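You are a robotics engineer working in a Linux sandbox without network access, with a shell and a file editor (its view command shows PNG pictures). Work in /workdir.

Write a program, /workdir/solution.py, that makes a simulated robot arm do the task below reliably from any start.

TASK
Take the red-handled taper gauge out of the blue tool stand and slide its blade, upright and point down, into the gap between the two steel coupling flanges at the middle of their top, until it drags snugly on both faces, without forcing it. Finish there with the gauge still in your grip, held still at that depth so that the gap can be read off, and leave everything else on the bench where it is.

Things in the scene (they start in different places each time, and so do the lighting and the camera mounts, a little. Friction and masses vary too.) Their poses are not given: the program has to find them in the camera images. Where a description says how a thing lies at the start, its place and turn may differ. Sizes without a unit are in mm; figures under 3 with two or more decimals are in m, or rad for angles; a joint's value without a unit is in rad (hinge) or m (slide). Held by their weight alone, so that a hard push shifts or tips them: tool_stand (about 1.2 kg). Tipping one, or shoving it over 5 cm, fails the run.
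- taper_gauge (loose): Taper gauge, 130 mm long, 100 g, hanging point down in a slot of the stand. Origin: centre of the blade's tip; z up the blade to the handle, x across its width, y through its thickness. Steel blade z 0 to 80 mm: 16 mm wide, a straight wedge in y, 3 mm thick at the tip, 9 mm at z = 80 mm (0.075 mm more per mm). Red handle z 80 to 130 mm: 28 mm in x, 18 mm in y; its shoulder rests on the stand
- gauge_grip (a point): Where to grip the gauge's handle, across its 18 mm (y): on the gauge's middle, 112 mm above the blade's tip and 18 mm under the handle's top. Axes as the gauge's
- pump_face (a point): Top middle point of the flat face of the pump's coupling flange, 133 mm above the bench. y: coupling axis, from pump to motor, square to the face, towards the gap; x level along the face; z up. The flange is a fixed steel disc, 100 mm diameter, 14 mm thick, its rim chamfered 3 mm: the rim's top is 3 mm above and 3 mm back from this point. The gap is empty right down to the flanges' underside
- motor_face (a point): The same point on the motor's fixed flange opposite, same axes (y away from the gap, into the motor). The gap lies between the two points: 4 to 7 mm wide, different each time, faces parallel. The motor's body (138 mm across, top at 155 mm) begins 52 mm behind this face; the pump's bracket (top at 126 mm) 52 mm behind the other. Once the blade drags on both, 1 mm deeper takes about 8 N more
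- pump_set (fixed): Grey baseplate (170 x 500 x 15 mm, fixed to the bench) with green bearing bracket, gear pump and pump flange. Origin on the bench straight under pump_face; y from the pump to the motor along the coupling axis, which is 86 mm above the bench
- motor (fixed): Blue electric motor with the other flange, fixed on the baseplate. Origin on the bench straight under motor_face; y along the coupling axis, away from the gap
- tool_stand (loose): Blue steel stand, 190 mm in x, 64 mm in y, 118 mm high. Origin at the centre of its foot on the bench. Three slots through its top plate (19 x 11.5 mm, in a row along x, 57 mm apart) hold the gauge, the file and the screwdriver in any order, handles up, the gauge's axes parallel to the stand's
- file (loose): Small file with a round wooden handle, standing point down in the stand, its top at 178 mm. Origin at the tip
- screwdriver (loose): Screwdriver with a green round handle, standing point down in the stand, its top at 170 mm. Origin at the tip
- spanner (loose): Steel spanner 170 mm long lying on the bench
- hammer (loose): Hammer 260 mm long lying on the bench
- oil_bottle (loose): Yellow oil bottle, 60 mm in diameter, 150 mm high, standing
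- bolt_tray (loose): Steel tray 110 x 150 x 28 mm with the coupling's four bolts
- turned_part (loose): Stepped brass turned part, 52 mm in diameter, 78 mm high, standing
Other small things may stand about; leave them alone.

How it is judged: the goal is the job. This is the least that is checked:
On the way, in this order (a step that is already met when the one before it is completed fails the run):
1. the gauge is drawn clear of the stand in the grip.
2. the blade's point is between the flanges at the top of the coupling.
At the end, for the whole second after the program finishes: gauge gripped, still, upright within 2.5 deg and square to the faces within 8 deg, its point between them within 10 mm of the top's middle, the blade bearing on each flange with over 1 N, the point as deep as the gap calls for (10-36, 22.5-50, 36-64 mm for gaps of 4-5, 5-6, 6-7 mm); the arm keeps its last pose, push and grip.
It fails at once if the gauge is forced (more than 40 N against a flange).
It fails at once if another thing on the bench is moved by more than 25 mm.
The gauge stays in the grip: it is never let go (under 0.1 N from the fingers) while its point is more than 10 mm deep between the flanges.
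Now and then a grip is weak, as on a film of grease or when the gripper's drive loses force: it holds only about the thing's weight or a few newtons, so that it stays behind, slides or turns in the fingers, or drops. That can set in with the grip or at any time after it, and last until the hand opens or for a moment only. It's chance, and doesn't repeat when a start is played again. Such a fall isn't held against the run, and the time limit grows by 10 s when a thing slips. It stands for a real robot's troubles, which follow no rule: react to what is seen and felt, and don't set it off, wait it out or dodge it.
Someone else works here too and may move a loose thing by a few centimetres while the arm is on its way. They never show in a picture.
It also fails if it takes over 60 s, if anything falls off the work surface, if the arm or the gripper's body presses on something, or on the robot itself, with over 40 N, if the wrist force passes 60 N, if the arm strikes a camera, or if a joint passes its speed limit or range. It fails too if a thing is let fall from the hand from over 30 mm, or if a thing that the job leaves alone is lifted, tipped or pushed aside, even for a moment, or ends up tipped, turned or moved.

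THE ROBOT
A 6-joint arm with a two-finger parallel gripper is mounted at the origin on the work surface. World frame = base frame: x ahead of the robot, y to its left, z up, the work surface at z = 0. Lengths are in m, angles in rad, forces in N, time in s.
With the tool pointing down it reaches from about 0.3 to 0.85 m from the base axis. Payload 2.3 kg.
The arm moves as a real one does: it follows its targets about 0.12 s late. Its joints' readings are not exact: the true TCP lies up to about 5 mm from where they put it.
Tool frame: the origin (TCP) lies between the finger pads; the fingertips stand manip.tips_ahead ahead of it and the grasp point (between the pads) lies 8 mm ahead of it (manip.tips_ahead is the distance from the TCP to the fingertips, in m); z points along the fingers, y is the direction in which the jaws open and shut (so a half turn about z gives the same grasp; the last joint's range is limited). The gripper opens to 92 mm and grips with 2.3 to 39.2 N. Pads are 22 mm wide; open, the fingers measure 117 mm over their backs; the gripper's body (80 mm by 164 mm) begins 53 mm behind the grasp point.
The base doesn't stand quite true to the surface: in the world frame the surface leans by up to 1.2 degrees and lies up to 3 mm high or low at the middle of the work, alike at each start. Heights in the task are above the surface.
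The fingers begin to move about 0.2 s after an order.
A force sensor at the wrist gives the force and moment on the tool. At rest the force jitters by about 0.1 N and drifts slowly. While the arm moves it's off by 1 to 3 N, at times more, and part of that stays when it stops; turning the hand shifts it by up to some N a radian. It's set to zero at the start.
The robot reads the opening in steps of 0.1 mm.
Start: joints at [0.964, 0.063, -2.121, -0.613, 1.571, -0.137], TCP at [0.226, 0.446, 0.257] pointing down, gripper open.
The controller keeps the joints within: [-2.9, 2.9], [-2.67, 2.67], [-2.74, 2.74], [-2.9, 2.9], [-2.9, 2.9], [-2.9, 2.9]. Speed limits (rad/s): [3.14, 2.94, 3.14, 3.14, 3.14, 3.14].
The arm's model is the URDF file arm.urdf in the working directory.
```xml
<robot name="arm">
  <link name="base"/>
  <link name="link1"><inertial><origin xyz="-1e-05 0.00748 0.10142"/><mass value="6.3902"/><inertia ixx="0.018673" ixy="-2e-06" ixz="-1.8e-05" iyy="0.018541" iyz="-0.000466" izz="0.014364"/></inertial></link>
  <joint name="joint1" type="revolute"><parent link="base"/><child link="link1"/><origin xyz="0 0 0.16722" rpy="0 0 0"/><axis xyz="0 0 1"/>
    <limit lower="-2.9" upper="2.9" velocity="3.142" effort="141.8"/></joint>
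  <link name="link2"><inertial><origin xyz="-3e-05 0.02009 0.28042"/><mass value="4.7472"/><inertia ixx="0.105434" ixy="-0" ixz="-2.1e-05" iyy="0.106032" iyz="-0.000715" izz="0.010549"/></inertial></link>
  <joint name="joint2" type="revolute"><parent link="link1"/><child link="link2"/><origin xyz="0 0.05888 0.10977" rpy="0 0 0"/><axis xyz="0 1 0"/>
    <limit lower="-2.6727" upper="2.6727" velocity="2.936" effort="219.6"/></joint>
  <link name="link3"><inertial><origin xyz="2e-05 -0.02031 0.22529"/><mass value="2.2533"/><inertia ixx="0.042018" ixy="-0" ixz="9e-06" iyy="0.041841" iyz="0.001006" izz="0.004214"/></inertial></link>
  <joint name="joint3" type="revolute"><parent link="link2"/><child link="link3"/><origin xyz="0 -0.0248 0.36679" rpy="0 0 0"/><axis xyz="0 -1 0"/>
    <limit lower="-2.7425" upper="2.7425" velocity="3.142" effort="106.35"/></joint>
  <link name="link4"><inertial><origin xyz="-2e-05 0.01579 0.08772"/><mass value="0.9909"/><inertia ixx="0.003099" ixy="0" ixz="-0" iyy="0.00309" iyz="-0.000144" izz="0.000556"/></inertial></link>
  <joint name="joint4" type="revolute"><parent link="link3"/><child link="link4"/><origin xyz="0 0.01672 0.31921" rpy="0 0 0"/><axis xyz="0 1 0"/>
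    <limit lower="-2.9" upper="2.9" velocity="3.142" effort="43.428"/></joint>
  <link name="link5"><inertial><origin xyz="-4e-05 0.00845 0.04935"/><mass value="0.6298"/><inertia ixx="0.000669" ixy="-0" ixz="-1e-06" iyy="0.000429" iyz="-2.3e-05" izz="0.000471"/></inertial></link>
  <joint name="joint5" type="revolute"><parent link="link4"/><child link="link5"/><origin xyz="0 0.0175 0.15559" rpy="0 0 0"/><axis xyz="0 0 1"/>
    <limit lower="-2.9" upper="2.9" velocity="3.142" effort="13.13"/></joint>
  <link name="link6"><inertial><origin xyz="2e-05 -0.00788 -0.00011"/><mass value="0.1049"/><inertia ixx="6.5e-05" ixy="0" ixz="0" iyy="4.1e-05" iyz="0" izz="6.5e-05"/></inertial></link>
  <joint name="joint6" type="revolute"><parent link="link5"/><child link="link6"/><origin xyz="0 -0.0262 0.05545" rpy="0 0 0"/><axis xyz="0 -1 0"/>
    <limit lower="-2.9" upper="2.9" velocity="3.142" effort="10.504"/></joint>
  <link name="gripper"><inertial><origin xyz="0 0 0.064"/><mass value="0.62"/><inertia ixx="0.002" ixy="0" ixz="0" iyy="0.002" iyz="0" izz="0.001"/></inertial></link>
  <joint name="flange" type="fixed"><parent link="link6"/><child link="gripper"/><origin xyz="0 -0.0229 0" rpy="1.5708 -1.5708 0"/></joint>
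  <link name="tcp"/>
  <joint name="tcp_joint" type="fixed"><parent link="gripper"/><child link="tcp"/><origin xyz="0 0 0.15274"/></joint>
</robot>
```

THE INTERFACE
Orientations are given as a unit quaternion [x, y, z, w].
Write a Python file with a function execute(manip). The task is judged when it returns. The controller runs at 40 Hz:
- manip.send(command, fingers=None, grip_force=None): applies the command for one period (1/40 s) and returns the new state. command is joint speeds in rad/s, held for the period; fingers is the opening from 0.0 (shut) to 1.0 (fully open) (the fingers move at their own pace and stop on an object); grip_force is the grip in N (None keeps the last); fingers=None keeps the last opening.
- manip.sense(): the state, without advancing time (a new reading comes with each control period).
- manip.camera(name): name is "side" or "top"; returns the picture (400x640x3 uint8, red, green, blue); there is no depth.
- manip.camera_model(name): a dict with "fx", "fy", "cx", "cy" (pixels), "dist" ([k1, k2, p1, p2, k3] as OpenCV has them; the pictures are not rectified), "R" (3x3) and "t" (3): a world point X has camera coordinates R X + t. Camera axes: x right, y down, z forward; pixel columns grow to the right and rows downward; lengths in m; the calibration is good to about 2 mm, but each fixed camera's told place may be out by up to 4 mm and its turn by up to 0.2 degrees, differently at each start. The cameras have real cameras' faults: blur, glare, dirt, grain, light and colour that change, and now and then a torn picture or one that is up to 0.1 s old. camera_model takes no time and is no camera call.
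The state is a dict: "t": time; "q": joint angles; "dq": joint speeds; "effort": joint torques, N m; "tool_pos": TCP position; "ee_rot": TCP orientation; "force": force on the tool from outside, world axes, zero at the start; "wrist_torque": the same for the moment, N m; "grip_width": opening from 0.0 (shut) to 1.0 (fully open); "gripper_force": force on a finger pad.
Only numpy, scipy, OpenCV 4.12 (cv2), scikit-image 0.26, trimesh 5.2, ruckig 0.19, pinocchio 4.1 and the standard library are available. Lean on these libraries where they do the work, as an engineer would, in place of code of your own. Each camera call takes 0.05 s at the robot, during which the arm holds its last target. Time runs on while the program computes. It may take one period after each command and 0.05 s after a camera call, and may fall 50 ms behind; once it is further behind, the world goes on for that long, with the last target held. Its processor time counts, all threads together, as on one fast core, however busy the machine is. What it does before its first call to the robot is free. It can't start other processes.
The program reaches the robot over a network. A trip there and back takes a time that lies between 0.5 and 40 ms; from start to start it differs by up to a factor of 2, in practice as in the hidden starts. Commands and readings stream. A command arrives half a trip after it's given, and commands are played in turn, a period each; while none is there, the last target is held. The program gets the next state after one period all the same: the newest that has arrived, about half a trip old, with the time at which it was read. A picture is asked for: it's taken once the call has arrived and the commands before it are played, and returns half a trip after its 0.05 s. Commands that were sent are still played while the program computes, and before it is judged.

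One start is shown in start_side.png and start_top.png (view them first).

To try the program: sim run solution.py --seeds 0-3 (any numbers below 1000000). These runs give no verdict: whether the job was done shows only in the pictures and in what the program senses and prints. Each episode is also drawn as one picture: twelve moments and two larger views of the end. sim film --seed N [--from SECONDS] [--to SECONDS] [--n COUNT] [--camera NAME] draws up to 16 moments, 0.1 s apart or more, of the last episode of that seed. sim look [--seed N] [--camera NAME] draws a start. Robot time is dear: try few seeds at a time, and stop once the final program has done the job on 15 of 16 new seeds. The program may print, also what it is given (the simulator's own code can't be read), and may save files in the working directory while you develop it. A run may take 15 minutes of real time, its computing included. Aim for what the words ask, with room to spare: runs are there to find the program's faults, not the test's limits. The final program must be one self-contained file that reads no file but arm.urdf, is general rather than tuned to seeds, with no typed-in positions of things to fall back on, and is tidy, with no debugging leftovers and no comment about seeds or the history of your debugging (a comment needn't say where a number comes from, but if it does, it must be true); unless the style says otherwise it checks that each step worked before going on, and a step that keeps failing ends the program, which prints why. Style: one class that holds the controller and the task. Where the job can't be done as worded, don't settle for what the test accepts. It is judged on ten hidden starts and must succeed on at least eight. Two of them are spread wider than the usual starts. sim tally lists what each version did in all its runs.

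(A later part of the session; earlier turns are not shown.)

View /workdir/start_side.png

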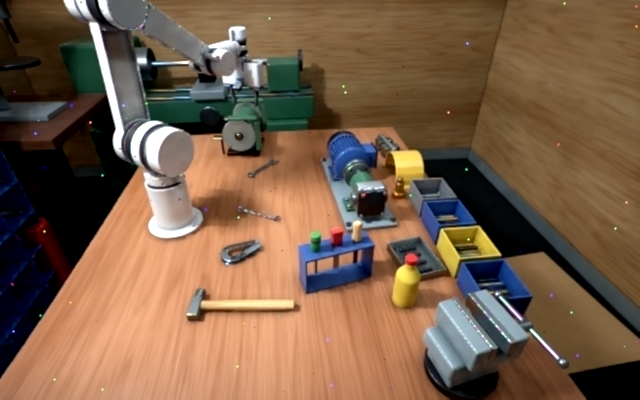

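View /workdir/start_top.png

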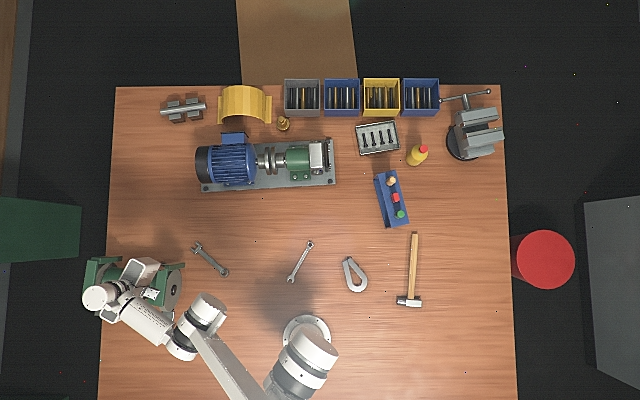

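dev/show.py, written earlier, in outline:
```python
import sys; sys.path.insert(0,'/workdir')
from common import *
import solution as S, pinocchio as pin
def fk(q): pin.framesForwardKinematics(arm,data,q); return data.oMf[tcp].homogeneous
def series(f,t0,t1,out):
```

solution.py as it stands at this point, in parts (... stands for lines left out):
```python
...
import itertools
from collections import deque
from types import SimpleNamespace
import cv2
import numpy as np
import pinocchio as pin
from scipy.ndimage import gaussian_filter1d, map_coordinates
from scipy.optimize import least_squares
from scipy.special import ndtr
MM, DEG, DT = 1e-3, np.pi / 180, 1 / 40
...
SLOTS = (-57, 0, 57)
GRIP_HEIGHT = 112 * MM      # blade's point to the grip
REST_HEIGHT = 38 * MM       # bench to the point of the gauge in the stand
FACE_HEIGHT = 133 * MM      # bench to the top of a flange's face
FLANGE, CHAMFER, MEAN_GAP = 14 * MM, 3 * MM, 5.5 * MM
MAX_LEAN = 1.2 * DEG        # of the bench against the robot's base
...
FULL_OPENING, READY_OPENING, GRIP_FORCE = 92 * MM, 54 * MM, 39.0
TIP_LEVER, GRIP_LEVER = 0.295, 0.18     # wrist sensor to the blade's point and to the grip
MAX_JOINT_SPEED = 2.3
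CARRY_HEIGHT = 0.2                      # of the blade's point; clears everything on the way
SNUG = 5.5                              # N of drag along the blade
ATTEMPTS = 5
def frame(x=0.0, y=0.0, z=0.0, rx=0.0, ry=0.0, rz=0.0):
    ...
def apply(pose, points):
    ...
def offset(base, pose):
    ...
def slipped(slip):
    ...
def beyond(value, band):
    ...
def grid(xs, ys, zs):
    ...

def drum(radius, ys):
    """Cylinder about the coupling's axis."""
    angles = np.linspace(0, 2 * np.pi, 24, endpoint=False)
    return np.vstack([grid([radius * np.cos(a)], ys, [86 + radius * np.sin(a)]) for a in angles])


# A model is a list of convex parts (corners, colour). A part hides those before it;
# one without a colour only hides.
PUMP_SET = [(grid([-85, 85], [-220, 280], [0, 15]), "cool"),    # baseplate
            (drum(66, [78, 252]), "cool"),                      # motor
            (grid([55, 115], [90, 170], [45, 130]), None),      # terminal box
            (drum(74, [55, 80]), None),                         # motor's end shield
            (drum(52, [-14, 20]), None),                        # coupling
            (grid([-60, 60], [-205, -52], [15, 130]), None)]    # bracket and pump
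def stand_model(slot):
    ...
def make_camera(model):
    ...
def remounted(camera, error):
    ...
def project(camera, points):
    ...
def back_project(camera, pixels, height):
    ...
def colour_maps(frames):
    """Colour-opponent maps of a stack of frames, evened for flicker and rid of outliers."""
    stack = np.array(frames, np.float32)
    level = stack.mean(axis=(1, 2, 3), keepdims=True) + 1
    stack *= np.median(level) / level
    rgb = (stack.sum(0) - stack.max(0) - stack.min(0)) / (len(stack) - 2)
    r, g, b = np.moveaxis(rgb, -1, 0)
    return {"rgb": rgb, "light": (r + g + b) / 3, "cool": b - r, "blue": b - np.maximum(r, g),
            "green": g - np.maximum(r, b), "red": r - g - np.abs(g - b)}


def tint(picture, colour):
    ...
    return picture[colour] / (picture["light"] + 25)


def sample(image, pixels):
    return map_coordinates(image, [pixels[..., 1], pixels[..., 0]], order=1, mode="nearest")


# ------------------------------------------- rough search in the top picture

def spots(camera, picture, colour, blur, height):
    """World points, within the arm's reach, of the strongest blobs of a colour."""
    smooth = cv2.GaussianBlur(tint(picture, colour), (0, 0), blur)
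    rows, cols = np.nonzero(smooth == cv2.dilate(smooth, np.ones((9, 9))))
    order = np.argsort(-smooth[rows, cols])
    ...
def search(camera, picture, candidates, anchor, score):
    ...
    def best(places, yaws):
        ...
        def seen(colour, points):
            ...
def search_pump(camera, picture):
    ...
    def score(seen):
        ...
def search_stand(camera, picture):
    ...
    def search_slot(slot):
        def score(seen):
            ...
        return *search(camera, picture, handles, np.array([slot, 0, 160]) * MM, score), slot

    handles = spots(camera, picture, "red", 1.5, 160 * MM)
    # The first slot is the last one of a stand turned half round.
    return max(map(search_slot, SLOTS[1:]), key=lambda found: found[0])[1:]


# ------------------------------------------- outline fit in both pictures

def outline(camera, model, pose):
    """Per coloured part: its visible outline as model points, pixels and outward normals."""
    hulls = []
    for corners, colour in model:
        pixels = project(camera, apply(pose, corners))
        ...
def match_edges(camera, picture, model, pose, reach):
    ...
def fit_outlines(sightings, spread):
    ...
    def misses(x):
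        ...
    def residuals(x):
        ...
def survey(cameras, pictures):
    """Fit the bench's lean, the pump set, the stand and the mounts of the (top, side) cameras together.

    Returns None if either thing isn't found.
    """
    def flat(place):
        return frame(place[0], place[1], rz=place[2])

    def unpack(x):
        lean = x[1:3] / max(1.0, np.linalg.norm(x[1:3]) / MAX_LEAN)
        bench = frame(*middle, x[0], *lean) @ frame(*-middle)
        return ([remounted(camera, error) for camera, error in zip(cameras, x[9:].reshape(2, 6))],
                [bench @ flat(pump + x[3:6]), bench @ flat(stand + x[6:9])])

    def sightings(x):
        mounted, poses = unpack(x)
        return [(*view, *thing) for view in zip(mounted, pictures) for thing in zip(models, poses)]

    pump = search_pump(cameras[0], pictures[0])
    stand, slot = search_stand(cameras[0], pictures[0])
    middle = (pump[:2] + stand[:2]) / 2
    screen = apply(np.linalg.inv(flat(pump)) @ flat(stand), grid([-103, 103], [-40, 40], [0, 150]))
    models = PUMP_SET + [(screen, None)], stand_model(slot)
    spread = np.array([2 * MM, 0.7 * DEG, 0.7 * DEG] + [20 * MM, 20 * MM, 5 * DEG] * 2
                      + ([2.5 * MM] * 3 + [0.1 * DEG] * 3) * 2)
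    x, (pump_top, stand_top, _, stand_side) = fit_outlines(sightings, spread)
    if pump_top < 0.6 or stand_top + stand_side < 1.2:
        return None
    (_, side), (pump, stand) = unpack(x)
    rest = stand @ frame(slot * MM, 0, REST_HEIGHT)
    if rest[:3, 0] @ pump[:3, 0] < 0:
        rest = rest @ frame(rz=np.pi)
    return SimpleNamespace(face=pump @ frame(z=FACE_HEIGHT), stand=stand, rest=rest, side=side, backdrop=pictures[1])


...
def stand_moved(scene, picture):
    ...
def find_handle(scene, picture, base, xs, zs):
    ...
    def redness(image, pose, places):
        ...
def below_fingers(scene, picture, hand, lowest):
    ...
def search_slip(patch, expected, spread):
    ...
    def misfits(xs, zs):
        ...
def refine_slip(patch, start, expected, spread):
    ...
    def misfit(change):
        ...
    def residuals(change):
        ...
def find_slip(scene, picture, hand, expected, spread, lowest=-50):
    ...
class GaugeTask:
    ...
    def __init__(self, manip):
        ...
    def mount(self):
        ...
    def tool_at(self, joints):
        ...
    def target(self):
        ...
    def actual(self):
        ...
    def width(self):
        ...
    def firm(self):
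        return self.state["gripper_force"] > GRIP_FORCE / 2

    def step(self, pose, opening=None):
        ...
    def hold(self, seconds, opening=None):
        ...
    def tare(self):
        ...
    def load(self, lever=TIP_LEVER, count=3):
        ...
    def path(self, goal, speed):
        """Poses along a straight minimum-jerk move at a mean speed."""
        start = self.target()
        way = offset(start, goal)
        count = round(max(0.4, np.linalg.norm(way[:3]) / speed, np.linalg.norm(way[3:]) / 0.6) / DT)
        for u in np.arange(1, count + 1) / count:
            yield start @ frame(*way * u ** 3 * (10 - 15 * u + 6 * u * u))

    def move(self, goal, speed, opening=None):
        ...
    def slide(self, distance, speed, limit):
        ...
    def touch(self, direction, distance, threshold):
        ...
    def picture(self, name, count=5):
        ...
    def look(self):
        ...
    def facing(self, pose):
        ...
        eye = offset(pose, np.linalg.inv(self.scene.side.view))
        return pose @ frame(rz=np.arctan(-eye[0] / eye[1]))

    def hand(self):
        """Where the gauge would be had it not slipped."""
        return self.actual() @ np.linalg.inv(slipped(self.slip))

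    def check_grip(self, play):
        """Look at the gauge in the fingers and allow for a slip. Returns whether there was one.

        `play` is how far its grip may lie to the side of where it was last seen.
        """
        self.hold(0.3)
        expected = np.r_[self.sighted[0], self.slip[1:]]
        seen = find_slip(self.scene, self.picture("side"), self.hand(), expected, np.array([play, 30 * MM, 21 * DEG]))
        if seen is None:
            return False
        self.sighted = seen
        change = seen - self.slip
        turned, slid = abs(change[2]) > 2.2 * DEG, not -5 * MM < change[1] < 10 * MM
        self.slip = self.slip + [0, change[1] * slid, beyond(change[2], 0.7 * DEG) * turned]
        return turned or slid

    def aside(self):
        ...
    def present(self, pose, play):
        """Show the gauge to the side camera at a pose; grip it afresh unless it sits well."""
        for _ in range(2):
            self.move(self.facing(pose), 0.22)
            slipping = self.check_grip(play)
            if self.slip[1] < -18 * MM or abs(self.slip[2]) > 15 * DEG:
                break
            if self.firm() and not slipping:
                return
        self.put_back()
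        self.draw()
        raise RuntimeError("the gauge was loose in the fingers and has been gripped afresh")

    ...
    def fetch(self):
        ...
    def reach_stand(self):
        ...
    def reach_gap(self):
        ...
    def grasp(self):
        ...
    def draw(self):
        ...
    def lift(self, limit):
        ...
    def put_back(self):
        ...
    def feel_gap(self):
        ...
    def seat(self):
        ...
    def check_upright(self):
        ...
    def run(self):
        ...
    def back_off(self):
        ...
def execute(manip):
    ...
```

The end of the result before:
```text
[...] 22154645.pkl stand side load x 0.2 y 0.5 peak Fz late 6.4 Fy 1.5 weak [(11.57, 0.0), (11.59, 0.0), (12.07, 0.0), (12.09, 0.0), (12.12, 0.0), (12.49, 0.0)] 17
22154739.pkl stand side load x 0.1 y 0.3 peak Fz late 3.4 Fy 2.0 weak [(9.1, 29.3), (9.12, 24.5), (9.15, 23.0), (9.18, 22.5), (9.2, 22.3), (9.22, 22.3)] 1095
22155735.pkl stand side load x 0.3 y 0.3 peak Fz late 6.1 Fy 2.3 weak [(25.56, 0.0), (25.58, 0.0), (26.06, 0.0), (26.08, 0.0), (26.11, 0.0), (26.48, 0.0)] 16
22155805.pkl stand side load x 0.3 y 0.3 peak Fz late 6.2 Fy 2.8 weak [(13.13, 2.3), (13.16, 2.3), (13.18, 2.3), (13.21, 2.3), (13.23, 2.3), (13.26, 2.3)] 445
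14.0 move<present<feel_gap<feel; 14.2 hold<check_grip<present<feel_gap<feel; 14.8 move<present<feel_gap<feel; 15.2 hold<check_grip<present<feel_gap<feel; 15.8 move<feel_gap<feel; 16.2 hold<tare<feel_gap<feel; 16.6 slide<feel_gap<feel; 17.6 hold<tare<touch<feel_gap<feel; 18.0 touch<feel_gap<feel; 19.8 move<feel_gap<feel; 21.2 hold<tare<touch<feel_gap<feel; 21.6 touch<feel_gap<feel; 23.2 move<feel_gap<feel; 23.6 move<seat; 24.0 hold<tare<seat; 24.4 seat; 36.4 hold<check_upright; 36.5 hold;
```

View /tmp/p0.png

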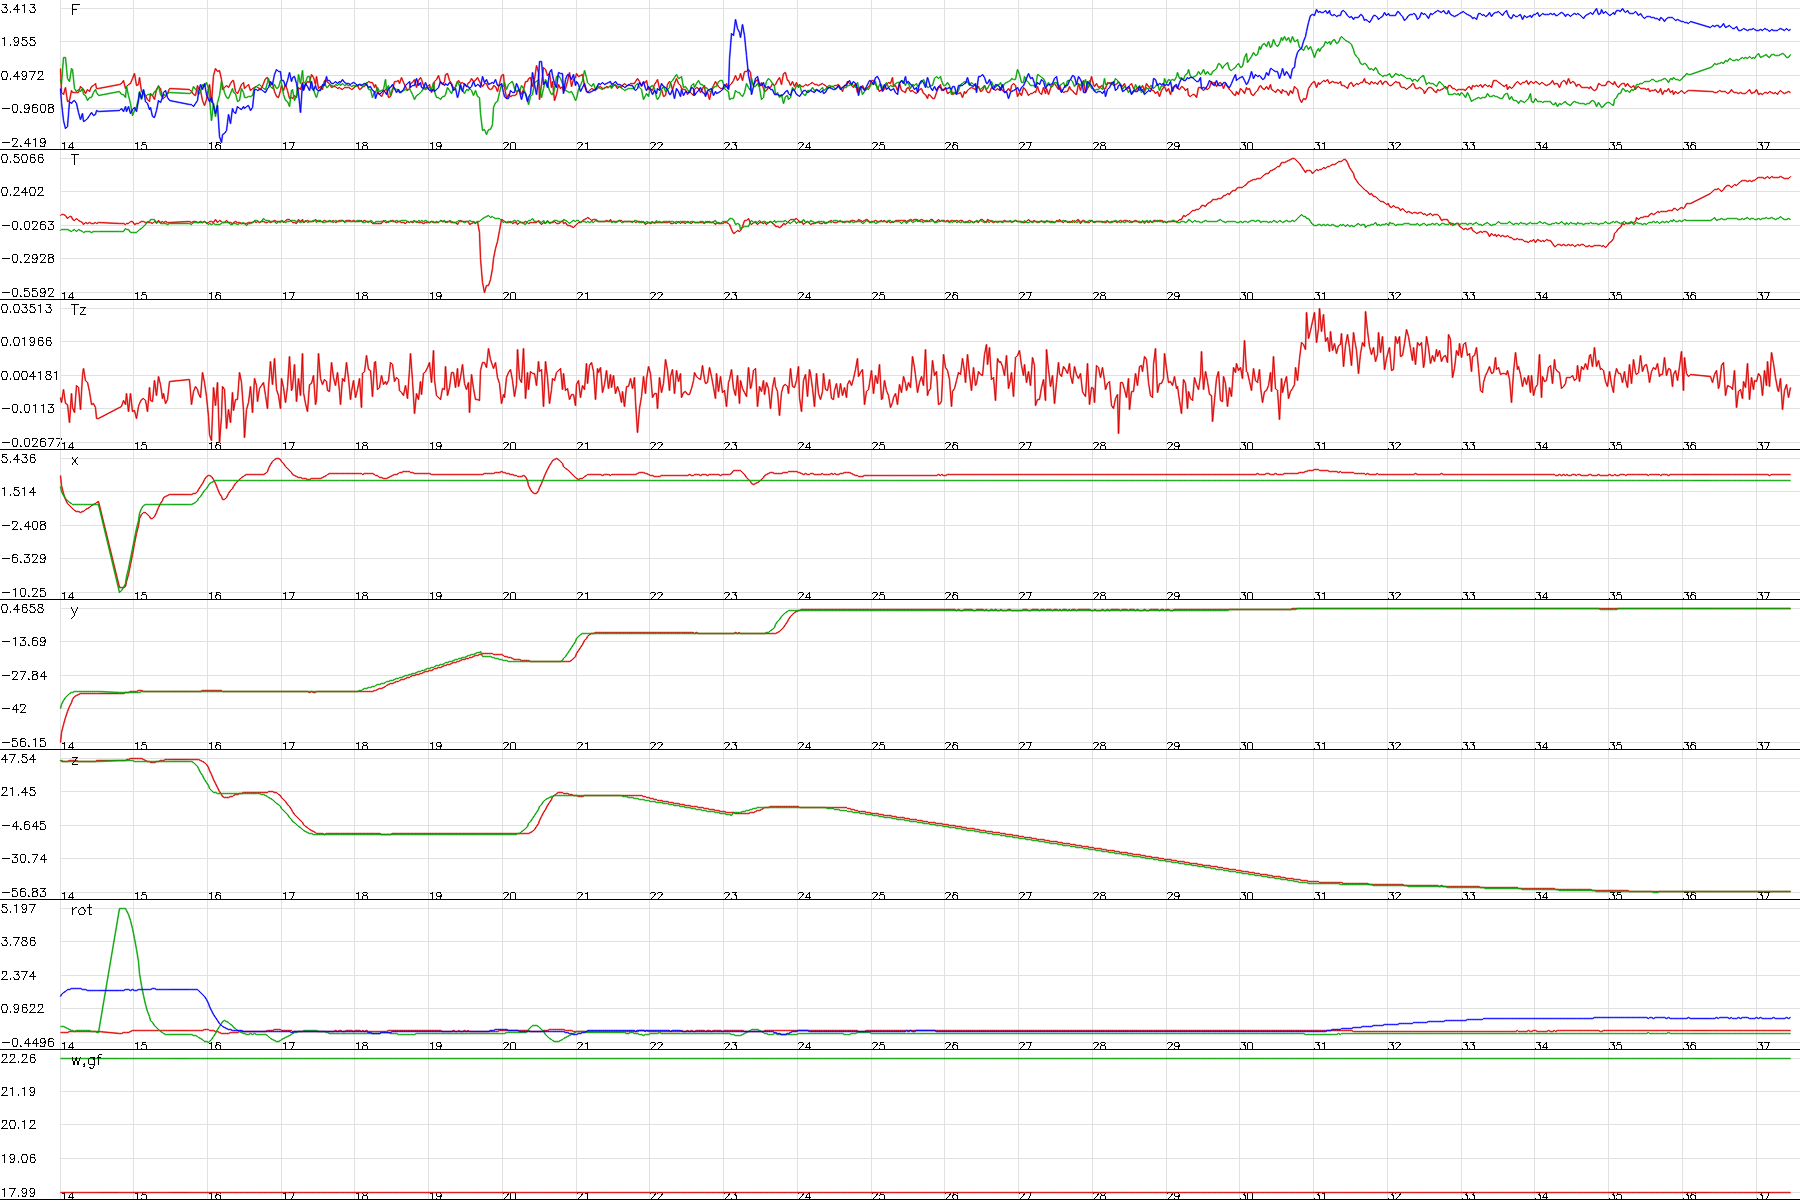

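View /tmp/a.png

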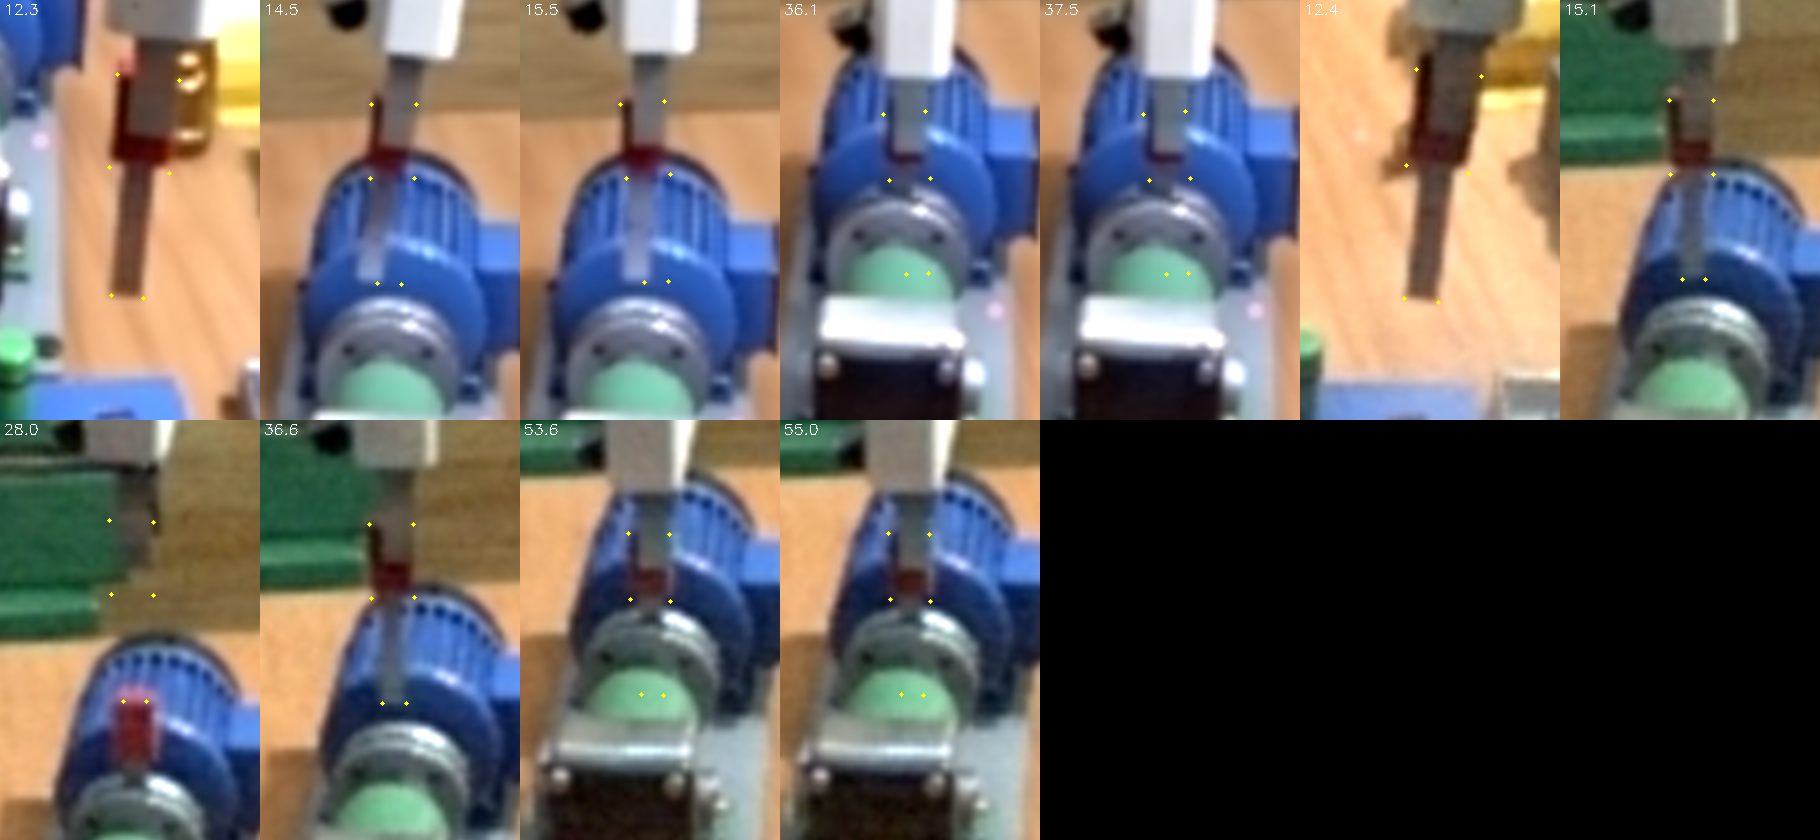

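```bash
cd /workdir; python - <<'E'
s=open('solution.py').read()
def rep(a,b):
    global s
    assert s.count(a)==1,a
    s=s.replace(a,b)
rep("> GRIP_FORCE / 2","> 0.92 * GRIP_FORCE")
rep('''"""Poses along a straight minimum-jerk move at a mean speed."""''','''"""Poses of a minimum-jerk move at a mean speed; a long move curves round the base."""''')
rep('''        for u in np.arange(1, count + 1) / count:
            yield start @ frame(*way * u ** 3 * (10 - 15 * u + 6 * u * u))
''','''        radii = [np.linalg.norm(end[:2, 3]) for end in (start, goal)]
        for u in np.arange(1, count + 1) / count:
            share = u ** 3 * (10 - 15 * u + 6 * u * u)
            pose = start @ frame(*way * share)
            pose[:2, 3] *= np.interp(share, [0, 1], radii) / np.linalg.norm(pose[:2, 3])
            yield pose
''')
open('solution.py','w').write(s)
E
cd dev; cat > t6.py <<'E'
from show import *
from multiprocessing import Pool
np.set_printoptions(precision=1,suppress=True,linewidth=200)
def aug(im,c,rng):
    im=im.astype(np.float32);v,u=np.mgrid[:400,:640];c=c+rng.normal(0,10,2)
    a=(rng.uniform(.4,.75)*np.exp(-((u-c[0])**2+(v-c[1])**2)/2/rng.uniform(15,50)**2))[...,None]
    im=im*(1-a)+a*rng.choice([im.mean(),im.mean()*1.5,240])
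    return np.clip(im*rng.uniform(.6,1.4)*rng.uniform(.88,1.12,3)+rng.normal(0,3,im.shape),0,255)
def one(k):
    d=load()[k];rng=np.random.default_rng(k);cams=[S.make_camera(d['model'][c]) for c in('top','side')];ims=[med(d,c) for c in('top','side')]
    w=S.survey(cams,[S.colour_maps([i]*3) for i in ims]);out=[]
    for P in [w.face@S.frame(y=-.09),w.face@S.frame(y=.1),w.rest@S.frame(z=.11),w.rest@S.frame(z=.11)]*2:
        v=S.survey(cams,[S.colour_maps([aug(i,S.project(c,P[:3,3]),rng)]*3) for i,c in zip(ims,cams)])
        out.append(np.full(12,np.nan) if v is None else np.r_[S.offset(w.face,v.face),S.offset(w.rest,v.rest)]*([1e3]*3+[57.3]*3+[1e3]*3+[57.3]*3))
    return out
if __name__=='__main__':
    R=np.array(Pool(4).map(one,range(18)));print('none',np.argwhere(np.isnan(R[...,0])).tolist());R=R.reshape(-1,12);print(np.nanstd(R,0),np.nanmax(np.abs(R),0),sep='\n')
E
cat > t7.py <<'E'
from t6 import *
u=np.array([1e3,1e3,57.3])
cases=[(0,0,0),(0,-10,0),(0,-18,0),(0,0,3.5),(0,-6,-6),(0,-12,12)]
def one(f):
    D=pickle.load(open(f,'rb'));sc=D['scene'];out=[];rng=np.random.default_rng(1);bk=sc.backdrop
    P=[p for p in D['PIC'] if p['tag']=='check_grip'][:2] or [p for p in D['PIC'] if p['tag']=='inspect'][1:4:2]
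    for p in P:
        cm=lambda i:S.colour_maps([i]*3);sc.backdrop=bk
        ref=S.find_slip(sc,cm(p['rgb']),p['pose'],np.zeros(3),np.array([12,30,21])/u);true=p['pose']@S.slipped(ref)
        for hazy in(0,1):
            seed=rng.integers(1e6);c=S.project(sc.side,S.apply(true,np.array([0,0,.04])))
            f_=lambda i:np.clip(aug(i,c,np.random.default_rng(seed))+rng.normal(0,1.5,i.shape),0,255) if hazy else i
            sc.backdrop=cm(f_(bk['rgb']));pic=cm(f_(p['rgb']));row=[]
            for cs in cases:
                r=S.find_slip(sc,pic,true@np.linalg.inv(S.slipped(np.array(cs)/u)),np.zeros(3),np.array([5 if p is P[1] else 12,30,21])/u)
                row.append(np.full(3,np.nan) if r is None else r*u-cs)
            out.append(row)
    return out
if __name__=='__main__':
    R=np.array(sum(Pool(4).map(one,sorted(glob.glob('old3/*'))+sorted(glob.glob('old4/*'))[:12]),[]))
    for h in(0,1):
        for i,cs in enumerate(cases):
            r=R[h::2,i];print('hazy',h,cs,'n',len(r),'none',np.isnan(r[:,0]).sum(),'bad z',(np.abs(r[:,1])>4).sum(),'bad tilt',(np.abs(r[:,2])>1.5).sum(),'max',np.nanmax(np.abs(r),0))
E
export OMP_NUM_THREADS=1; python t6.py; python t7.py
```

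```text
none [[0, 2], [0, 6], [2, 3], [2, 6], [2, 7], [3, 3], [3, 6], [3, 7], [4, 2], [4, 7], [5, 2], [6, 2], [6, 3], [6, 5], [6, 6], [6, 7], [7, 3], [7, 6], [9, 0], [9, 2], [9, 3], [9, 6], [9, 7], [10, 3], [10, 6], [10, 7], [11, 0], [11, 2], [11, 3], [11, 4], [11, 6], [11, 7], [12, 3], [13, 6], [14, 2], [14, 3], [14, 7], [15, 2], [15, 6], [16, 6], [17, 3], [17, 7]]
[1.2 1.  0.7 0.1 0.2 0.1 0.9 0.9 0.7 0.1 0.2 0.1]
[4.1 3.  2.5 0.6 0.5 0.3 2.8 2.3 2.5 0.5 0.6 0.4]
hazy 0 (0, 0, 0) n 40 none 0 bad z 0 bad tilt 0 max [0.4 1.5 0.3]
hazy 0 (0, -10, 0) n 40 none 0 bad z 0 bad tilt 0 max [1.3 2.6 1.1]
hazy 0 (0, -18, 0) n 40 none 0 bad z 3 bad tilt 3 max [ 4.5 19.5  3.4]
hazy 0 (0, 0, 3.5) n 40 none 0 bad z 0 bad tilt 0 max [0.5 1.6 0.4]
hazy 0 (0, -6, -6) n 40 none 0 bad z 3 bad tilt 1 max [1.  6.5 1.7]
hazy 0 (0, -12, 12) n 40 none 0 bad z 1 bad tilt 0 max [1.2 4.3 1.3]
hazy 1 (0, 0, 0) n 40 none 0 bad z 0 bad tilt 0 max [1.  2.  0.6]
hazy 1 (0, -10, 0) n 40 none 0 bad z 0 bad tilt 0 max [1.5 2.7 0.8]
hazy 1 (0, -18, 0) n 40 none 0 bad z 5 bad tilt 2 max [ 3.7 19.9  2.7]
hazy 1 (0, 0, 3.5) n 40 none 0 bad z 0 bad tilt 0 max [1.2 1.8 0.7]
hazy 1 (0, -6, -6) n 40 none 0 bad z 0 bad tilt 0 max [1.2 3.2 1. ]
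hazy 1 (0, -12, 12) n 40 none 0 bad z 1 bad tilt 1 max [ 8.3 20.3  2.6]
```

```bash
cd /workdir/dev; cat > t8.py <<'E'
from t6 import *
_fo=S.fit_outlines;SH=[]
def fo(*a): r=_fo(*a);SH.append(r[1]);return r
S.fit_outlines=fo
def one(k):
    d=load()[k];rng=np.random.default_rng(k);cams=[S.make_camera(d['model'][c]) for c in('top','side')];ims=[med(d,c) for c in('top','side')]
    w=S.survey(cams,[S.colour_maps([i]*3) for i in ims]);out=[]
    for P in [w.face@S.frame(y=-.09),w.face@S.frame(y=.1),w.rest@S.frame(z=.11),w.rest@S.frame(z=.11)]*2:
        pics=[S.colour_maps([aug(i,S.project(c,P[:3,3]),rng)]*3) for i,c in zip(ims,cams)]
        v=S.survey(cams,pics)
        if v is None:
            st,_=S.search_stand(cams[0],pics[0]);pu=S.search_pump(cams[0],pics[0]);h=S.spots(cams[0],pics[0],'red',1.5,.16);dist=np.linalg.norm(h[:,:2]-w.rest[:2,3],axis=1)
            print(k,'stand err',np.linalg.norm(st[:2]-w.stand[:2,3]).round(3),'pump err',np.linalg.norm(pu[:2]-w.face[:2,3]).round(3),'rank',dist.argmin(),dist.min().round(3),np.array(SH[-1])*100)
            out.append(cv2.resize(pics[0]['rgb'][60:260,250:480].astype(np.uint8),None,fx=1.3,fy=1.3))
    return out
if __name__=='__main__': save('/tmp/a.png',tile(sum(Pool(4).map(one,range(12)),[])[:24],6))
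E
OMP_NUM_THREADS=1 python t8.py
```

View /tmp/a.png

```text
4 stand err 0.43 pump err 0.013 rank 20 0.002 [99.1 25.6 59.4 32.9]
4 stand err 0.398 pump err 0.008 rank 22 0.004 [91.8 24.  71.8 34.4]
2 stand err 0.419 pump err 0.01 rank 20 0.002 [93.4 37.1 60.6 32.6]
2 stand err 0.432 pump err 0.01 rank 17 0.295 [97.8 30.6 59.5 33.3]
2 stand err 0.446 pump err 0.008 rank 20 0.005 [98.7 30.5 67.7 23.2]
7 stand err 0.496 pump err 0.01 rank 18 0.004 [92.6 16.8 54.4 34.9]
7 stand err 0.505 pump err 0.008 rank 22 0.004 [91.2 26.9 58.2 20.8]
10 stand err 0.526 pump err 0.007 rank 21 0.003 [97.7 35.1 56.8 23.5]
10 stand err 0.419 pump err 0.004 rank 19 0.007 [96.8 17.8 50.8 30.6]
10 stand err 0.507 pump err 0.006 rank 16 0.189 [96.8 27.2 57.4 32.9]
0 stand err 0.507 pump err 0.003 rank 17 0.159 [98.4 25.6 72.1 20.4]
0 stand err 0.503 pump err 0.005 rank 19 0.009 [99.5 23.2 74.6 33.5]
5 stand err 0.67 pump err 0.002 rank 12 0.002 [90.4 25.7 54.1 24.5]
9 stand err 0.011 pump err 1.102 rank 18 0.011 [34.  80.   4.  85.1]
9 stand err 0.442 pump err 0.009 rank 16 0.005 [92.7 36.8 58.7 27.8]
9 stand err 0.567 pump err 0.006 rank 17 0.14 [93.6 42.  67.6 28.6]
9 stand err 0.568 pump err 0.011 rank 18 0.003 [92.7 33.1 76.1 23.2]
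9 stand err 0.55 pump err 0.009 rank 15 0.14 [92.2 35.9 83.8 29.9]
3 stand err 0.372 pump err 0.003 rank 12 0.006 [96.9 16.9 70.5 25.1]
3 stand err 0.483 pump err 0.006 rank 26 0.275 [99.6 23.7 69.1 29.4]
3 stand err 0.385 pump err 0.007 rank 4 0.342 [95.1 27.8 64.1 28.6]
6 stand err 0.372 pump err 0.008 rank 16 0.112 [98.2 28.5 81.1 34.2]
6 stand err 0.363 pump err 0.002 rank 20 0.002 [87.9 25.4 75.  30.3]
6 stand err 0.01 pump err 1.16 rank 19 0.005 [18.8 88.6 28.9 73.6]
6 stand err 0.364 pump err 0.009 rank 22 0.113 [99.6 35.1 67.  37.8]
6 stand err 0.368 pump err 0.009 rank 25 0.116 [99.1 29.8 70.7 23.2]
11 stand err 0.5 pump err 0.636 rank 8 0.122 [18.8 31.5 28.8 18.6]
11 stand err 0.364 pump err 0.01 rank 10 0.119 [97.7 22.8 74.5 32.6]
11 stand err 0.363 pump err 0.008 rank 7 0.414 [99.1 27.4 73.  34. ]
11 stand err 0.008 pump err 0.247 rank 14 0.004 [30.9 91.9 38.9 79.9]
11 stand err 0.369 pump err 0.005 rank 15 0.003 [99.1 30.2 75.6 29.6]
11 stand err 0.372 pump err 0.007 rank 12 0.003 [99.1 25.5 78.8 32. ]
```

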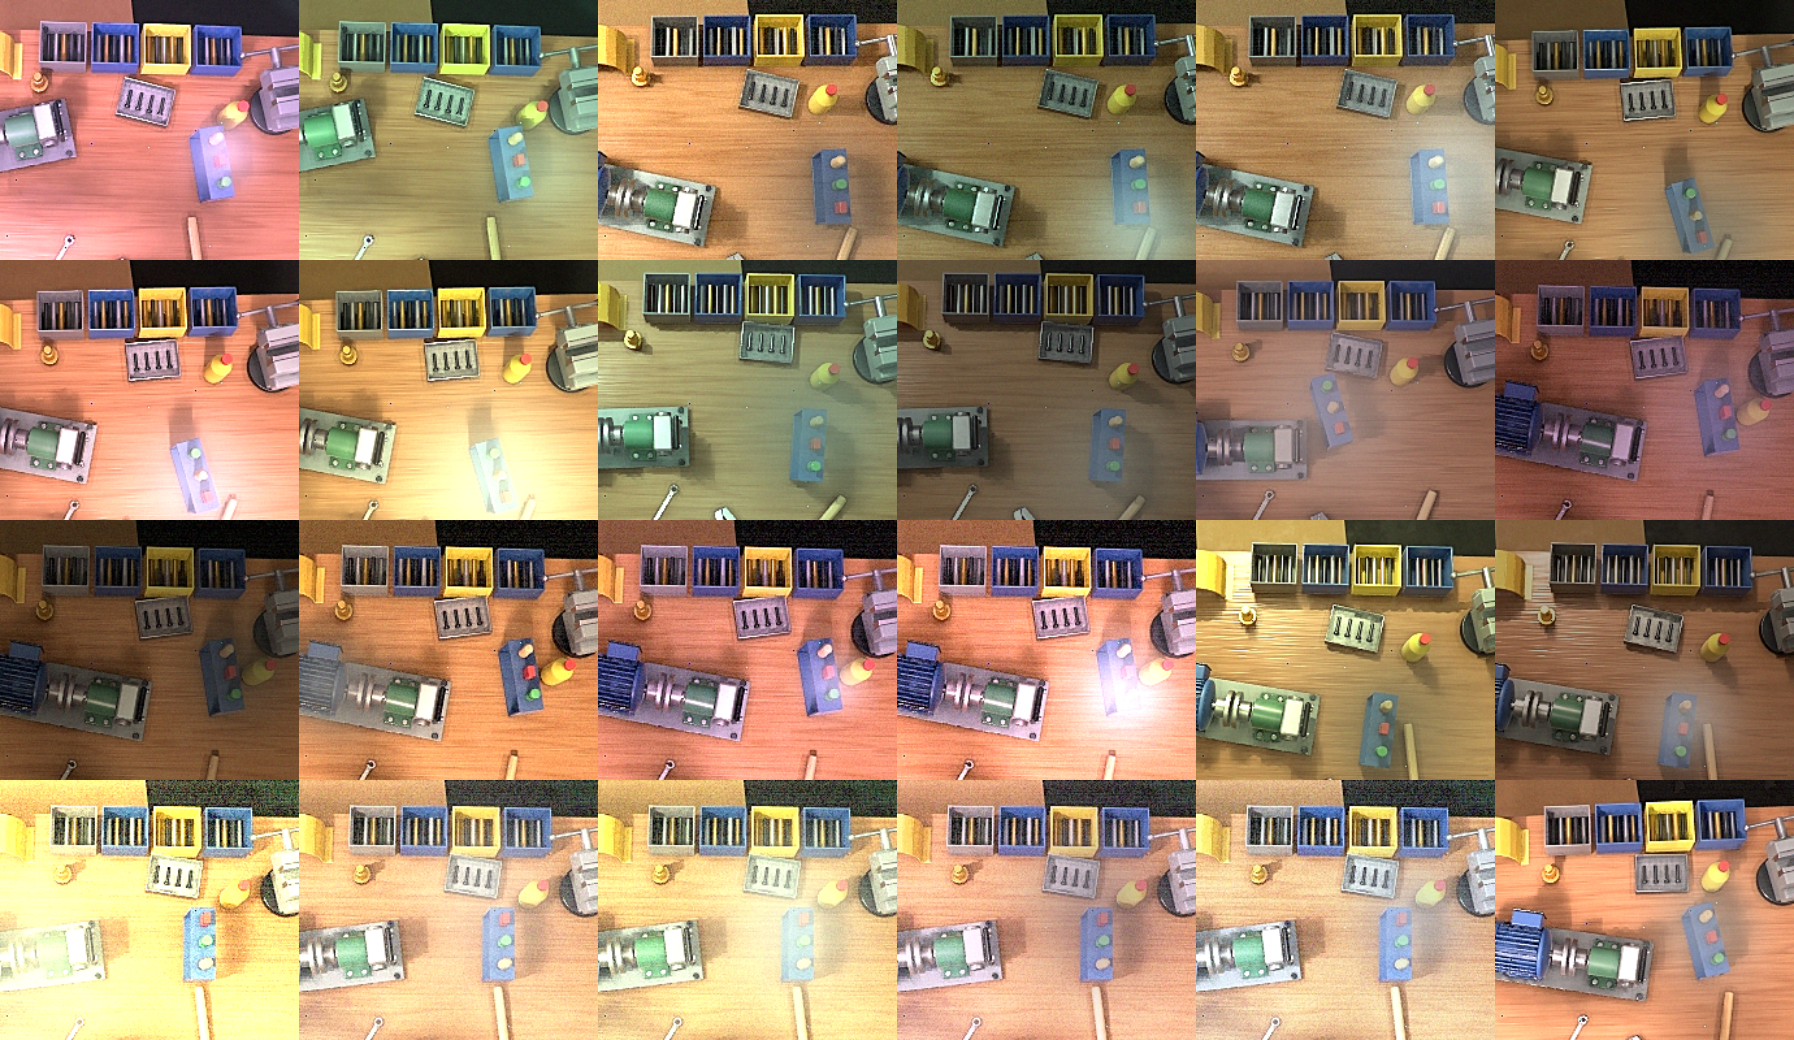

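```bash
cd /workdir; cp solution.py dev/sol_v2.py; python - <<'E'
s=open('solution.py').read()
def rep(a,b):
    global s
    assert s.count(a)==1,a
    s=s.replace(a,b)
a=s.index("# ------------------------------------------- rough search");b=s.index("# ------------------------------------------- outline fit")
s=s[:a]+'''# ------------------------------------------------------------ rough search

def blobs(camera, picture, colour, size, height):
    """World points, within the arm's reach, of the strongest blobs of a colour."""
    image = tint(picture, colour)
    band = cv2.GaussianBlur(image, (0, 0), size) - cv2.GaussianBlur(image, (0, 0), 2.5 * size)
    rows, cols = np.nonzero(band == cv2.dilate(band, np.ones((11, 11))))
    order = np.argsort(-band[rows, cols])
    points = back_project(camera, np.c_[cols, rows][order], height)
    reach = np.hypot(points[:, 0], points[:, 1])
    return points[(reach > 0.25) & (reach < 0.9)][:25]


def search(cameras, pictures, swatches, colour, anchor):
    """Place [x, y, yaw] at which a thing's swatches correlate best with both pictures.

    The thing's anchor point is tried near each blob of a colour in the top picture.
    Correlation is blind to the loss of contrast from haze or glare.
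    """
    def best(spot, near, yaws):
        turns = np.array([frame(rz=yaw)[:3, :3] for yaw in yaws])
        spots = spot + grid(near, near, [0])
        origins = spots[:, None] - turns @ anchor
        world = origins[:, :, None] + points @ turns.transpose(0, 2, 1)
        scores = 0
        for camera, chroma, weight in zip(cameras, chromas, (1.0, 0.6)):
            pixels = project(camera, world).astype(np.float32)
            seen = cv2.remap(chroma, pixels.reshape(-1, len(points), 2), None, cv2.INTER_LINEAR).reshape(pixels.shape)
            seen -= seen.mean(2, keepdims=True)
            scores += weight * (seen * wanted).sum((2, 3)) / np.sqrt((seen ** 2 + 0.03 ** 2).sum((2, 3)))
        i, j = np.unravel_index(scores.argmax(), scores.shape)
        return scores[i, j], spots[i], np.r_[origins[i, j, :2], yaws[j]]

    points = np.vstack([places for places, _ in swatches])
    wanted = np.vstack([np.tile(hue, (len(places), 1)) for places, hue in swatches])
    wanted -= wanted.mean(0)
    chromas = [cv2.GaussianBlur(np.dstack([tint(p, "cool"), tint(p, "green")]), (0, 0), 1) for p in pictures]
    rough = [best(spot, [-15, 0, 15], np.arange(0, 360, 8) * DEG)
             for spot in blobs(cameras[0], pictures[0], colour, 5, anchor[2])]
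    fine = [best(spot, range(-24, 25, 6), place[2] + np.arange(-16, 17, 2) * DEG)
            for _, spot, place in sorted(rough, key=lambda found: -found[0])[:5]]
    return max(fine, key=lambda found: found[0])[2]


def gauge_slot(cameras, pictures, stand):
    """The slot of a stand that has the reddest handle above it."""
    def redness(slot):
        handle = apply(stand, grid([slot - 8, slot, slot + 8], [-4, 0, 4], [140, 150, 160]))
        return sum(sample(tint(p, "red"), project(camera, handle)).mean() for camera, p in zip(cameras, pictures))

    return max(SLOTS, key=redness)


'''+s[b:]
rep('''# A model is a list of convex''','''# Swatches are points of a thing, and of the bench round it, with their rough (cool, green) tints.
WOOD, GREY, BLUE, GREEN = (-0.6, -0.4), (0.0, 0.0), (0.6, -0.3), (0.0, 0.4)
PUMP_SWATCHES = [(grid([-20, 0, 20], [-120, -90, -60], [120]), GREEN),
                 (grid([-45, 0, 45], [80, 115, 150, 185], [140]), BLUE),
                 (np.r_[grid([-74, 74], range(-200, 41, 40), [15]), grid([-50, 0, 50], [-210], [15])], GREY),
                 (np.r_[grid([-100, 100], range(-200, 281, 48), [15]), grid([-50, 0, 50], [-236], [15])], WOOD)]
STAND_SWATCHES = [(grid(range(-84, 85, 28), [-22, 22], [5, 118]), BLUE),
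                  (np.r_[grid(range(-80, 81, 40), [-48, 48], [0, 118]), grid([-110, 110], [-18, 18], [0, 118])], WOOD)]

# A model is a list of convex''')
rep('''    pump = search_pump(cameras[0], pictures[0])
    stand, slot = search_stand(cameras[0], pictures[0])
''','''    pump = search(cameras, pictures, PUMP_SWATCHES, "green", np.array([0, -90, 110]) * MM)
    stand = search(cameras, pictures, STAND_SWATCHES, "cool", np.array([0, 0, 90]) * MM)
    slot = gauge_slot(cameras, pictures, flat(stand))
''')
rep('''"cool": b - r, "blue": b - np.maximum(r, g),
            "green"''','''"cool": b - r,
            "green"''')
open('solution.py','w').write(s)
E
cd dev; cat > t8.py <<'E'
from t6 import *
import sol_v2 as V, time
_fo=S.fit_outlines;SH=[];_s=S.search;PL=[]
def fo(*a): r=_fo(*a);SH.append(r[1]);return r
def se(*a): r=_s(*a);PL.append(r);return r
S.fit_outlines=fo;S.search=se
def one(k):
    d=load()[k];rng=np.random.default_rng(k);cams=[S.make_camera(d['model'][c]) for c in('top','side')];ims=[med(d,c) for c in('top','side')]
    w=V.survey(cams,[V.colour_maps([i]*3) for i in ims]);out=[]
    for n,P in enumerate([None]+[w.face@S.frame(y=-.09),w.face@S.frame(y=.1),w.rest@S.frame(z=.11),w.rest@S.frame(z=.11)]*2):
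        pics=[S.colour_maps([i if P is None else aug(i,S.project(c,P[:3,3]),rng)]*3) for i,c in zip(ims,cams)]
        t=time.process_time();v=S.survey(cams,pics);t=time.process_time()-t;pu,st=PL[-2:]
        yaw=lambda T:np.arctan2(T[1,0],T[0,0])
        e=[np.linalg.norm(pu[:2]-w.face[:2,3])*1e3,((pu[2]-yaw(w.face)+np.pi)%(2*np.pi)-np.pi)*57.3,np.linalg.norm(st[:2]-w.stand[:2,3])*1e3,((st[2]-yaw(w.stand)+np.pi/2)%np.pi-np.pi/2)*57.3]
        f=[np.nan]*2 if v is None else [np.linalg.norm(v.face[:3,3]-w.face[:3,3])*1e3,np.linalg.norm(v.rest[:3,3]-w.rest[:3,3])*1e3]
        if v is None or max(f)>6: print(k,n,np.array(e),np.array(SH[-1])*100,f)
        else: out.append(np.abs(e+f+[t]+[x*100 for x in SH[-1]]))
    return out
if __name__=='__main__':
    R=np.array(sum(Pool(4).map(one,range(18)),[]));print(len(R),R.mean(0),R.max(0),R.min(0),sep='\n')
E
OMP_NUM_THREADS=1 python t8.py
```

```text
0 0 [  9.7   1.3 383.1  19.4] [99.5 17.3 91.  23.3] [nan, nan]
0 1 [ 10.6   1.3 381.   19.4] [96.4 30.7 72.1 31. ] [nan, nan]
0 2 [  9.    1.3 383.1  19.4] [98.4 33.  76.6 33.1] [nan, nan]
0 3 [  6.9   1.3 381.   19.4] [97.9 31.8 73.3 28.4] [nan, nan]
0 4 [  7.2   1.3 383.1  19.4] [99.5 31.9 88.2 37.2] [nan, nan]
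0 5 [ 77.6  -4.7 383.1  17.4] [70.3 36.9 63.8 32.5] [nan, nan]
0 6 [ 10.2   1.3 383.1  17.4] [99.  27.2 76.5 33. ] [nan, nan]
0 7 [  8.4   1.3 383.1  17.4] [99.5 27.3 75.4 39.9] [nan, nan]
0 8 [  8.4   1.3 383.1  17.4] [98.4 35.2 82.2 31.6] [nan, nan]
1 0 [  9.4   0.1 342.5  17.8] [99.5 18.  73.6 19.1] [nan, nan]
1 1 [  7.8   0.1 342.5  17.8] [88.3 38.2 69.3 28.2] [nan, nan]
1 2 [ 11.2   0.1 342.5  17.8] [96.3 29.  71.1 29.5] [nan, nan]
1 3 [  6.8   0.1 342.5  17.8] [95.8 30.2 60.4 33.8] [nan, nan]
1 4 [  9.4   0.1 342.5  17.8] [98.9 22.4 67.5 36.1] [nan, nan]
1 5 [  3.9   2.1 342.5  17.8] [88.7 38.3 61.7 36.6] [nan, nan]
1 6 [ 11.2   0.1 342.5  17.8] [98.4 28.3 64.4 36.2] [nan, nan]
1 7 [  9.4   0.1 342.5  19.8] [97.9 35.1 64.  35.4] [nan, nan]
1 8 [  6.8   0.1 342.5  19.8] [96.  35.6 69.1 34.5] [nan, nan]
12 1 [ 7.5 -0.8 24.1  1. ] [98.  83.9 69.6 82.2] [np.float64(7.481360955502317), np.float64(8.113243263659722)]
12 3 [ 7.4 -0.8 33.5 -5. ] [99.5 47.8 71.  54.3] [nan, nan]
12 4 [ 7.  -0.8 29.7 -3. ] [99.5 61.6 66.4 47.5] [nan, nan]
12 7 [  4.2  -0.8 336.5  45. ] [100.   33.3  54.5  34.8] [nan, nan]
12 8 [  3.6  -0.8 333.8  43. ] [100.   22.3  55.   35.8] [nan, nan]
13 5 [341.6 -37.    7.2   1.6] [26.1 91.5 29.  71.4] [nan, nan]
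13 7 [  2.6   3.  268.3  35.6] [87.6 36.6 42.9 32. ] [nan, nan]
6 0 [  3.2  -0.2 420.2  30.2] [99.6 21.  88.6 22.9] [nan, nan]
6 1 [  1.6  -0.2 415.5  26.2] [99.6 22.9 75.3 38.8] [nan, nan]
6 2 [ 4.2 -0.2 30.2  0.2] [98.2 46.1 69.9 43.8] [nan, nan]
6 3 [  5.2  -0.2 427.5  34.2] [98.2 31.9 81.6 29.8] [nan, nan]
6 4 [  4.5  -0.2 563.9 -57.8] [88.2 36.  76.8 32.8] [nan, nan]
6 5 [ 63.6   1.8 246.  -17.8] [77.1 54.1 51.2 37.5] [nan, nan]
6 6 [ 6.3 -0.2 30.2  0.2] [95.5 45.6 65.1 41.1] [nan, nan]
6 7 [  5.4  -0.2 422.3  32.2] [99.6 25.8 63.9 34.4] [nan, nan]
6 8 [  4.7  -0.2 566.2 -59.8] [99.1 31.9 74.8 30.1] [nan, nan]
7 1 [389.7 109.7   9.1   0.7] [32.7 99.4 35.7 91.5] [nan, nan]
7 3 [ 5.1 -2.3 32.7  0.7] [98.7 46.3 78.5 50.2] [nan, nan]
7 4 [ 7.1 -0.3 32.7  0.7] [94.7 50.9 83.1 54.6] [nan, nan]
7 5 [385.  109.7   9.1   0.7] [25.9 99.4 40.2 89.9] [nan, nan]
7 6 [82.  -2.3 35.2  2.7] [60.8 56.8 70.1 56.2] [nan, nan]
7 7 [ 5.9 -0.3 30.1  0.7] [91.6 51.5 85.8 47.9] [nan, nan]
10 5 [ 60.  -10.    7.3  -3.3] [76.1 98.8 37.5 74.6] [np.float64(46.697533314620394), np.float64(4.055812704351972)]
11 1 [676.7 -70.7  18.   -1.6] [28.3 80.6 20.4 82.8] [nan, nan]
11 7 [ 4.3 -0.7 33.6  2.4] [100.   46.2  77.6  47.4] [nan, nan]
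4 0 [11.2 -0.3 39.9  0. ] [99.6 49.4 80.9 49.5] [nan, nan]
4 1 [71.6 -0.3 39.9  0. ] [74.3 51.5 67.1 53. ] [nan, nan]
4 2 [10.9 -0.3 39.9  0. ] [95.5 50.6 75.7 50.5] [nan, nan]
4 3 [ 7.7 -0.3 32.  -2. ] [99.1 58.5 55.3 45.5] [nan, nan]
4 4 [13.5 -0.3 34.5 -2. ] [78.  51.8 68.8 50.3] [nan, nan]
4 5 [ 8.6 -0.3 39.9  0. ] [98.7 48.2 69.5 48.8] [nan, nan]
4 6 [ 7.4 -0.3 39.9  0. ] [88.3 54.6 73.8 51. ] [nan, nan]
4 7 [10.9 -0.3 37.9  0. ] [96.9 60.4 72.3 52.1] [nan, nan]
4 8 [13.4 -0.3 34.5 -2. ] [93.7 54.3 56.  50.7] [nan, nan]
5 3 [ 6.7 -4.1 24.2  2.5] [88.8 74.7 50.8 72.7] [np.float64(1.670199365468027), np.float64(114.14257184864405)]
5 7 [ 8.4 -2.1 32.7 -1.5] [96.  77.3 37.  72.7] [np.float64(2.1434315309129692), np.float64(112.8892597366477)]
14 1 [ 679.9 -100.3    3.3   -0.5] [30.5 96.9  7.1 84.9] [nan, nan]
14 4 [  6.4   1.7 326.9  19.5] [99.2 37.7 54.4 33.8] [nan, nan]
14 7 [ 8.2  1.7 30.9 -0.5] [92.8 87.4 79.3 74. ] [np.float64(1.7051554332300747), np.float64(57.81046183157082)]
15 1 [77.8 -1.1  8.   0.3] [75.  96.1 66.2 86.4] [np.float64(47.267123382617925), np.float64(3.3667701698628987)]
15 3 [ 6.2 -1.1 36.5 -1.7] [86.6 53.5 79.4 54.6] [nan, nan]
15 4 [12.  -1.1 36.2 -1.7] [98.6 55.6 70.4 50. ] [nan, nan]
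15 5 [344.7 -27.1   6.1   0.3] [21.5 96.1 27.6 83.2] [nan, nan]
15 7 [12.2 -1.1 37.1 -3.7] [96.8 50.  73.8 50.6] [nan, nan]
2 0 [ 6.8 -0.2 44.1 -4.2] [100.   41.9  82.9  45.8] [nan, nan]
2 1 [14.1 -6.2 44.1 -4.2] [99.6 46.7 74.4 46.8] [nan, nan]
2 2 [  7.4  -0.2 336.1  37.8] [97.3 37.3 79.1 27.7] [nan, nan]
2 3 [  5.7  -0.2 320.5  15.8] [100.   33.8  73.2  29.5] [nan, nan]
2 4 [ 5.2 -0.2 26.2  3.8] [95.1 95.  50.8 67.7] [np.float64(4.719646774707629), np.float64(116.77738419471653)]
2 5 [482.1 -34.2  44.1  -4.2] [24.7 46.1 26.8 48.3] [nan, nan]
2 6 [  8.7  -0.2 320.7  17.8] [96.9 29.6 84.4 32.5] [nan, nan]
2 7 [  7.2  -0.2 320.7  17.8] [98.2 31.  71.1 33.5] [nan, nan]
2 8 [  7.2  -0.2 320.5  17.8] [98.7 28.5 49.5 31.3] [nan, nan]
3 7 [  3.2  -1.9 666.2 -63.6] [100.   41.   71.9  28.2] [nan, nan]
3 8 [  6.4  -1.9 377.6  64.4] [97.  52.3 53.6 37.7] [nan, nan]
9 1 [578.5 124.3  17.5   0.7] [32.9 80.7 30.5 87. ] [nan, nan]
16 2 [422.1 -48.5   4.8  -2.3] [31.8 86.  29.3 90.5] [nan, nan]
17 3 [ 7.2 -0.1 33.4  0.7] [97.3 46.4 74.  52.1] [nan, nan]
17 4 [ 2.5  1.9 39.1  0.7] [98.9 46.1 68.9 46. ] [nan, nan]
17 8 [ 2.9  1.9 35.8 -1.3] [94.1 48.8 65.6 45.6] [nan, nan]
84
[ 8.5  1.7 10.5  1.6  1.9  1.6  0.5 95.1 91.9 72.2 82.3]
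[ 28.1   9.3  24.7   3.7   5.6   5.3   0.6 100.  100.   98.9  98.4]
[ 1.5  0.1  1.2  0.3  0.1  0.1  0.4 76.1 71.  26.7 56. ]
```

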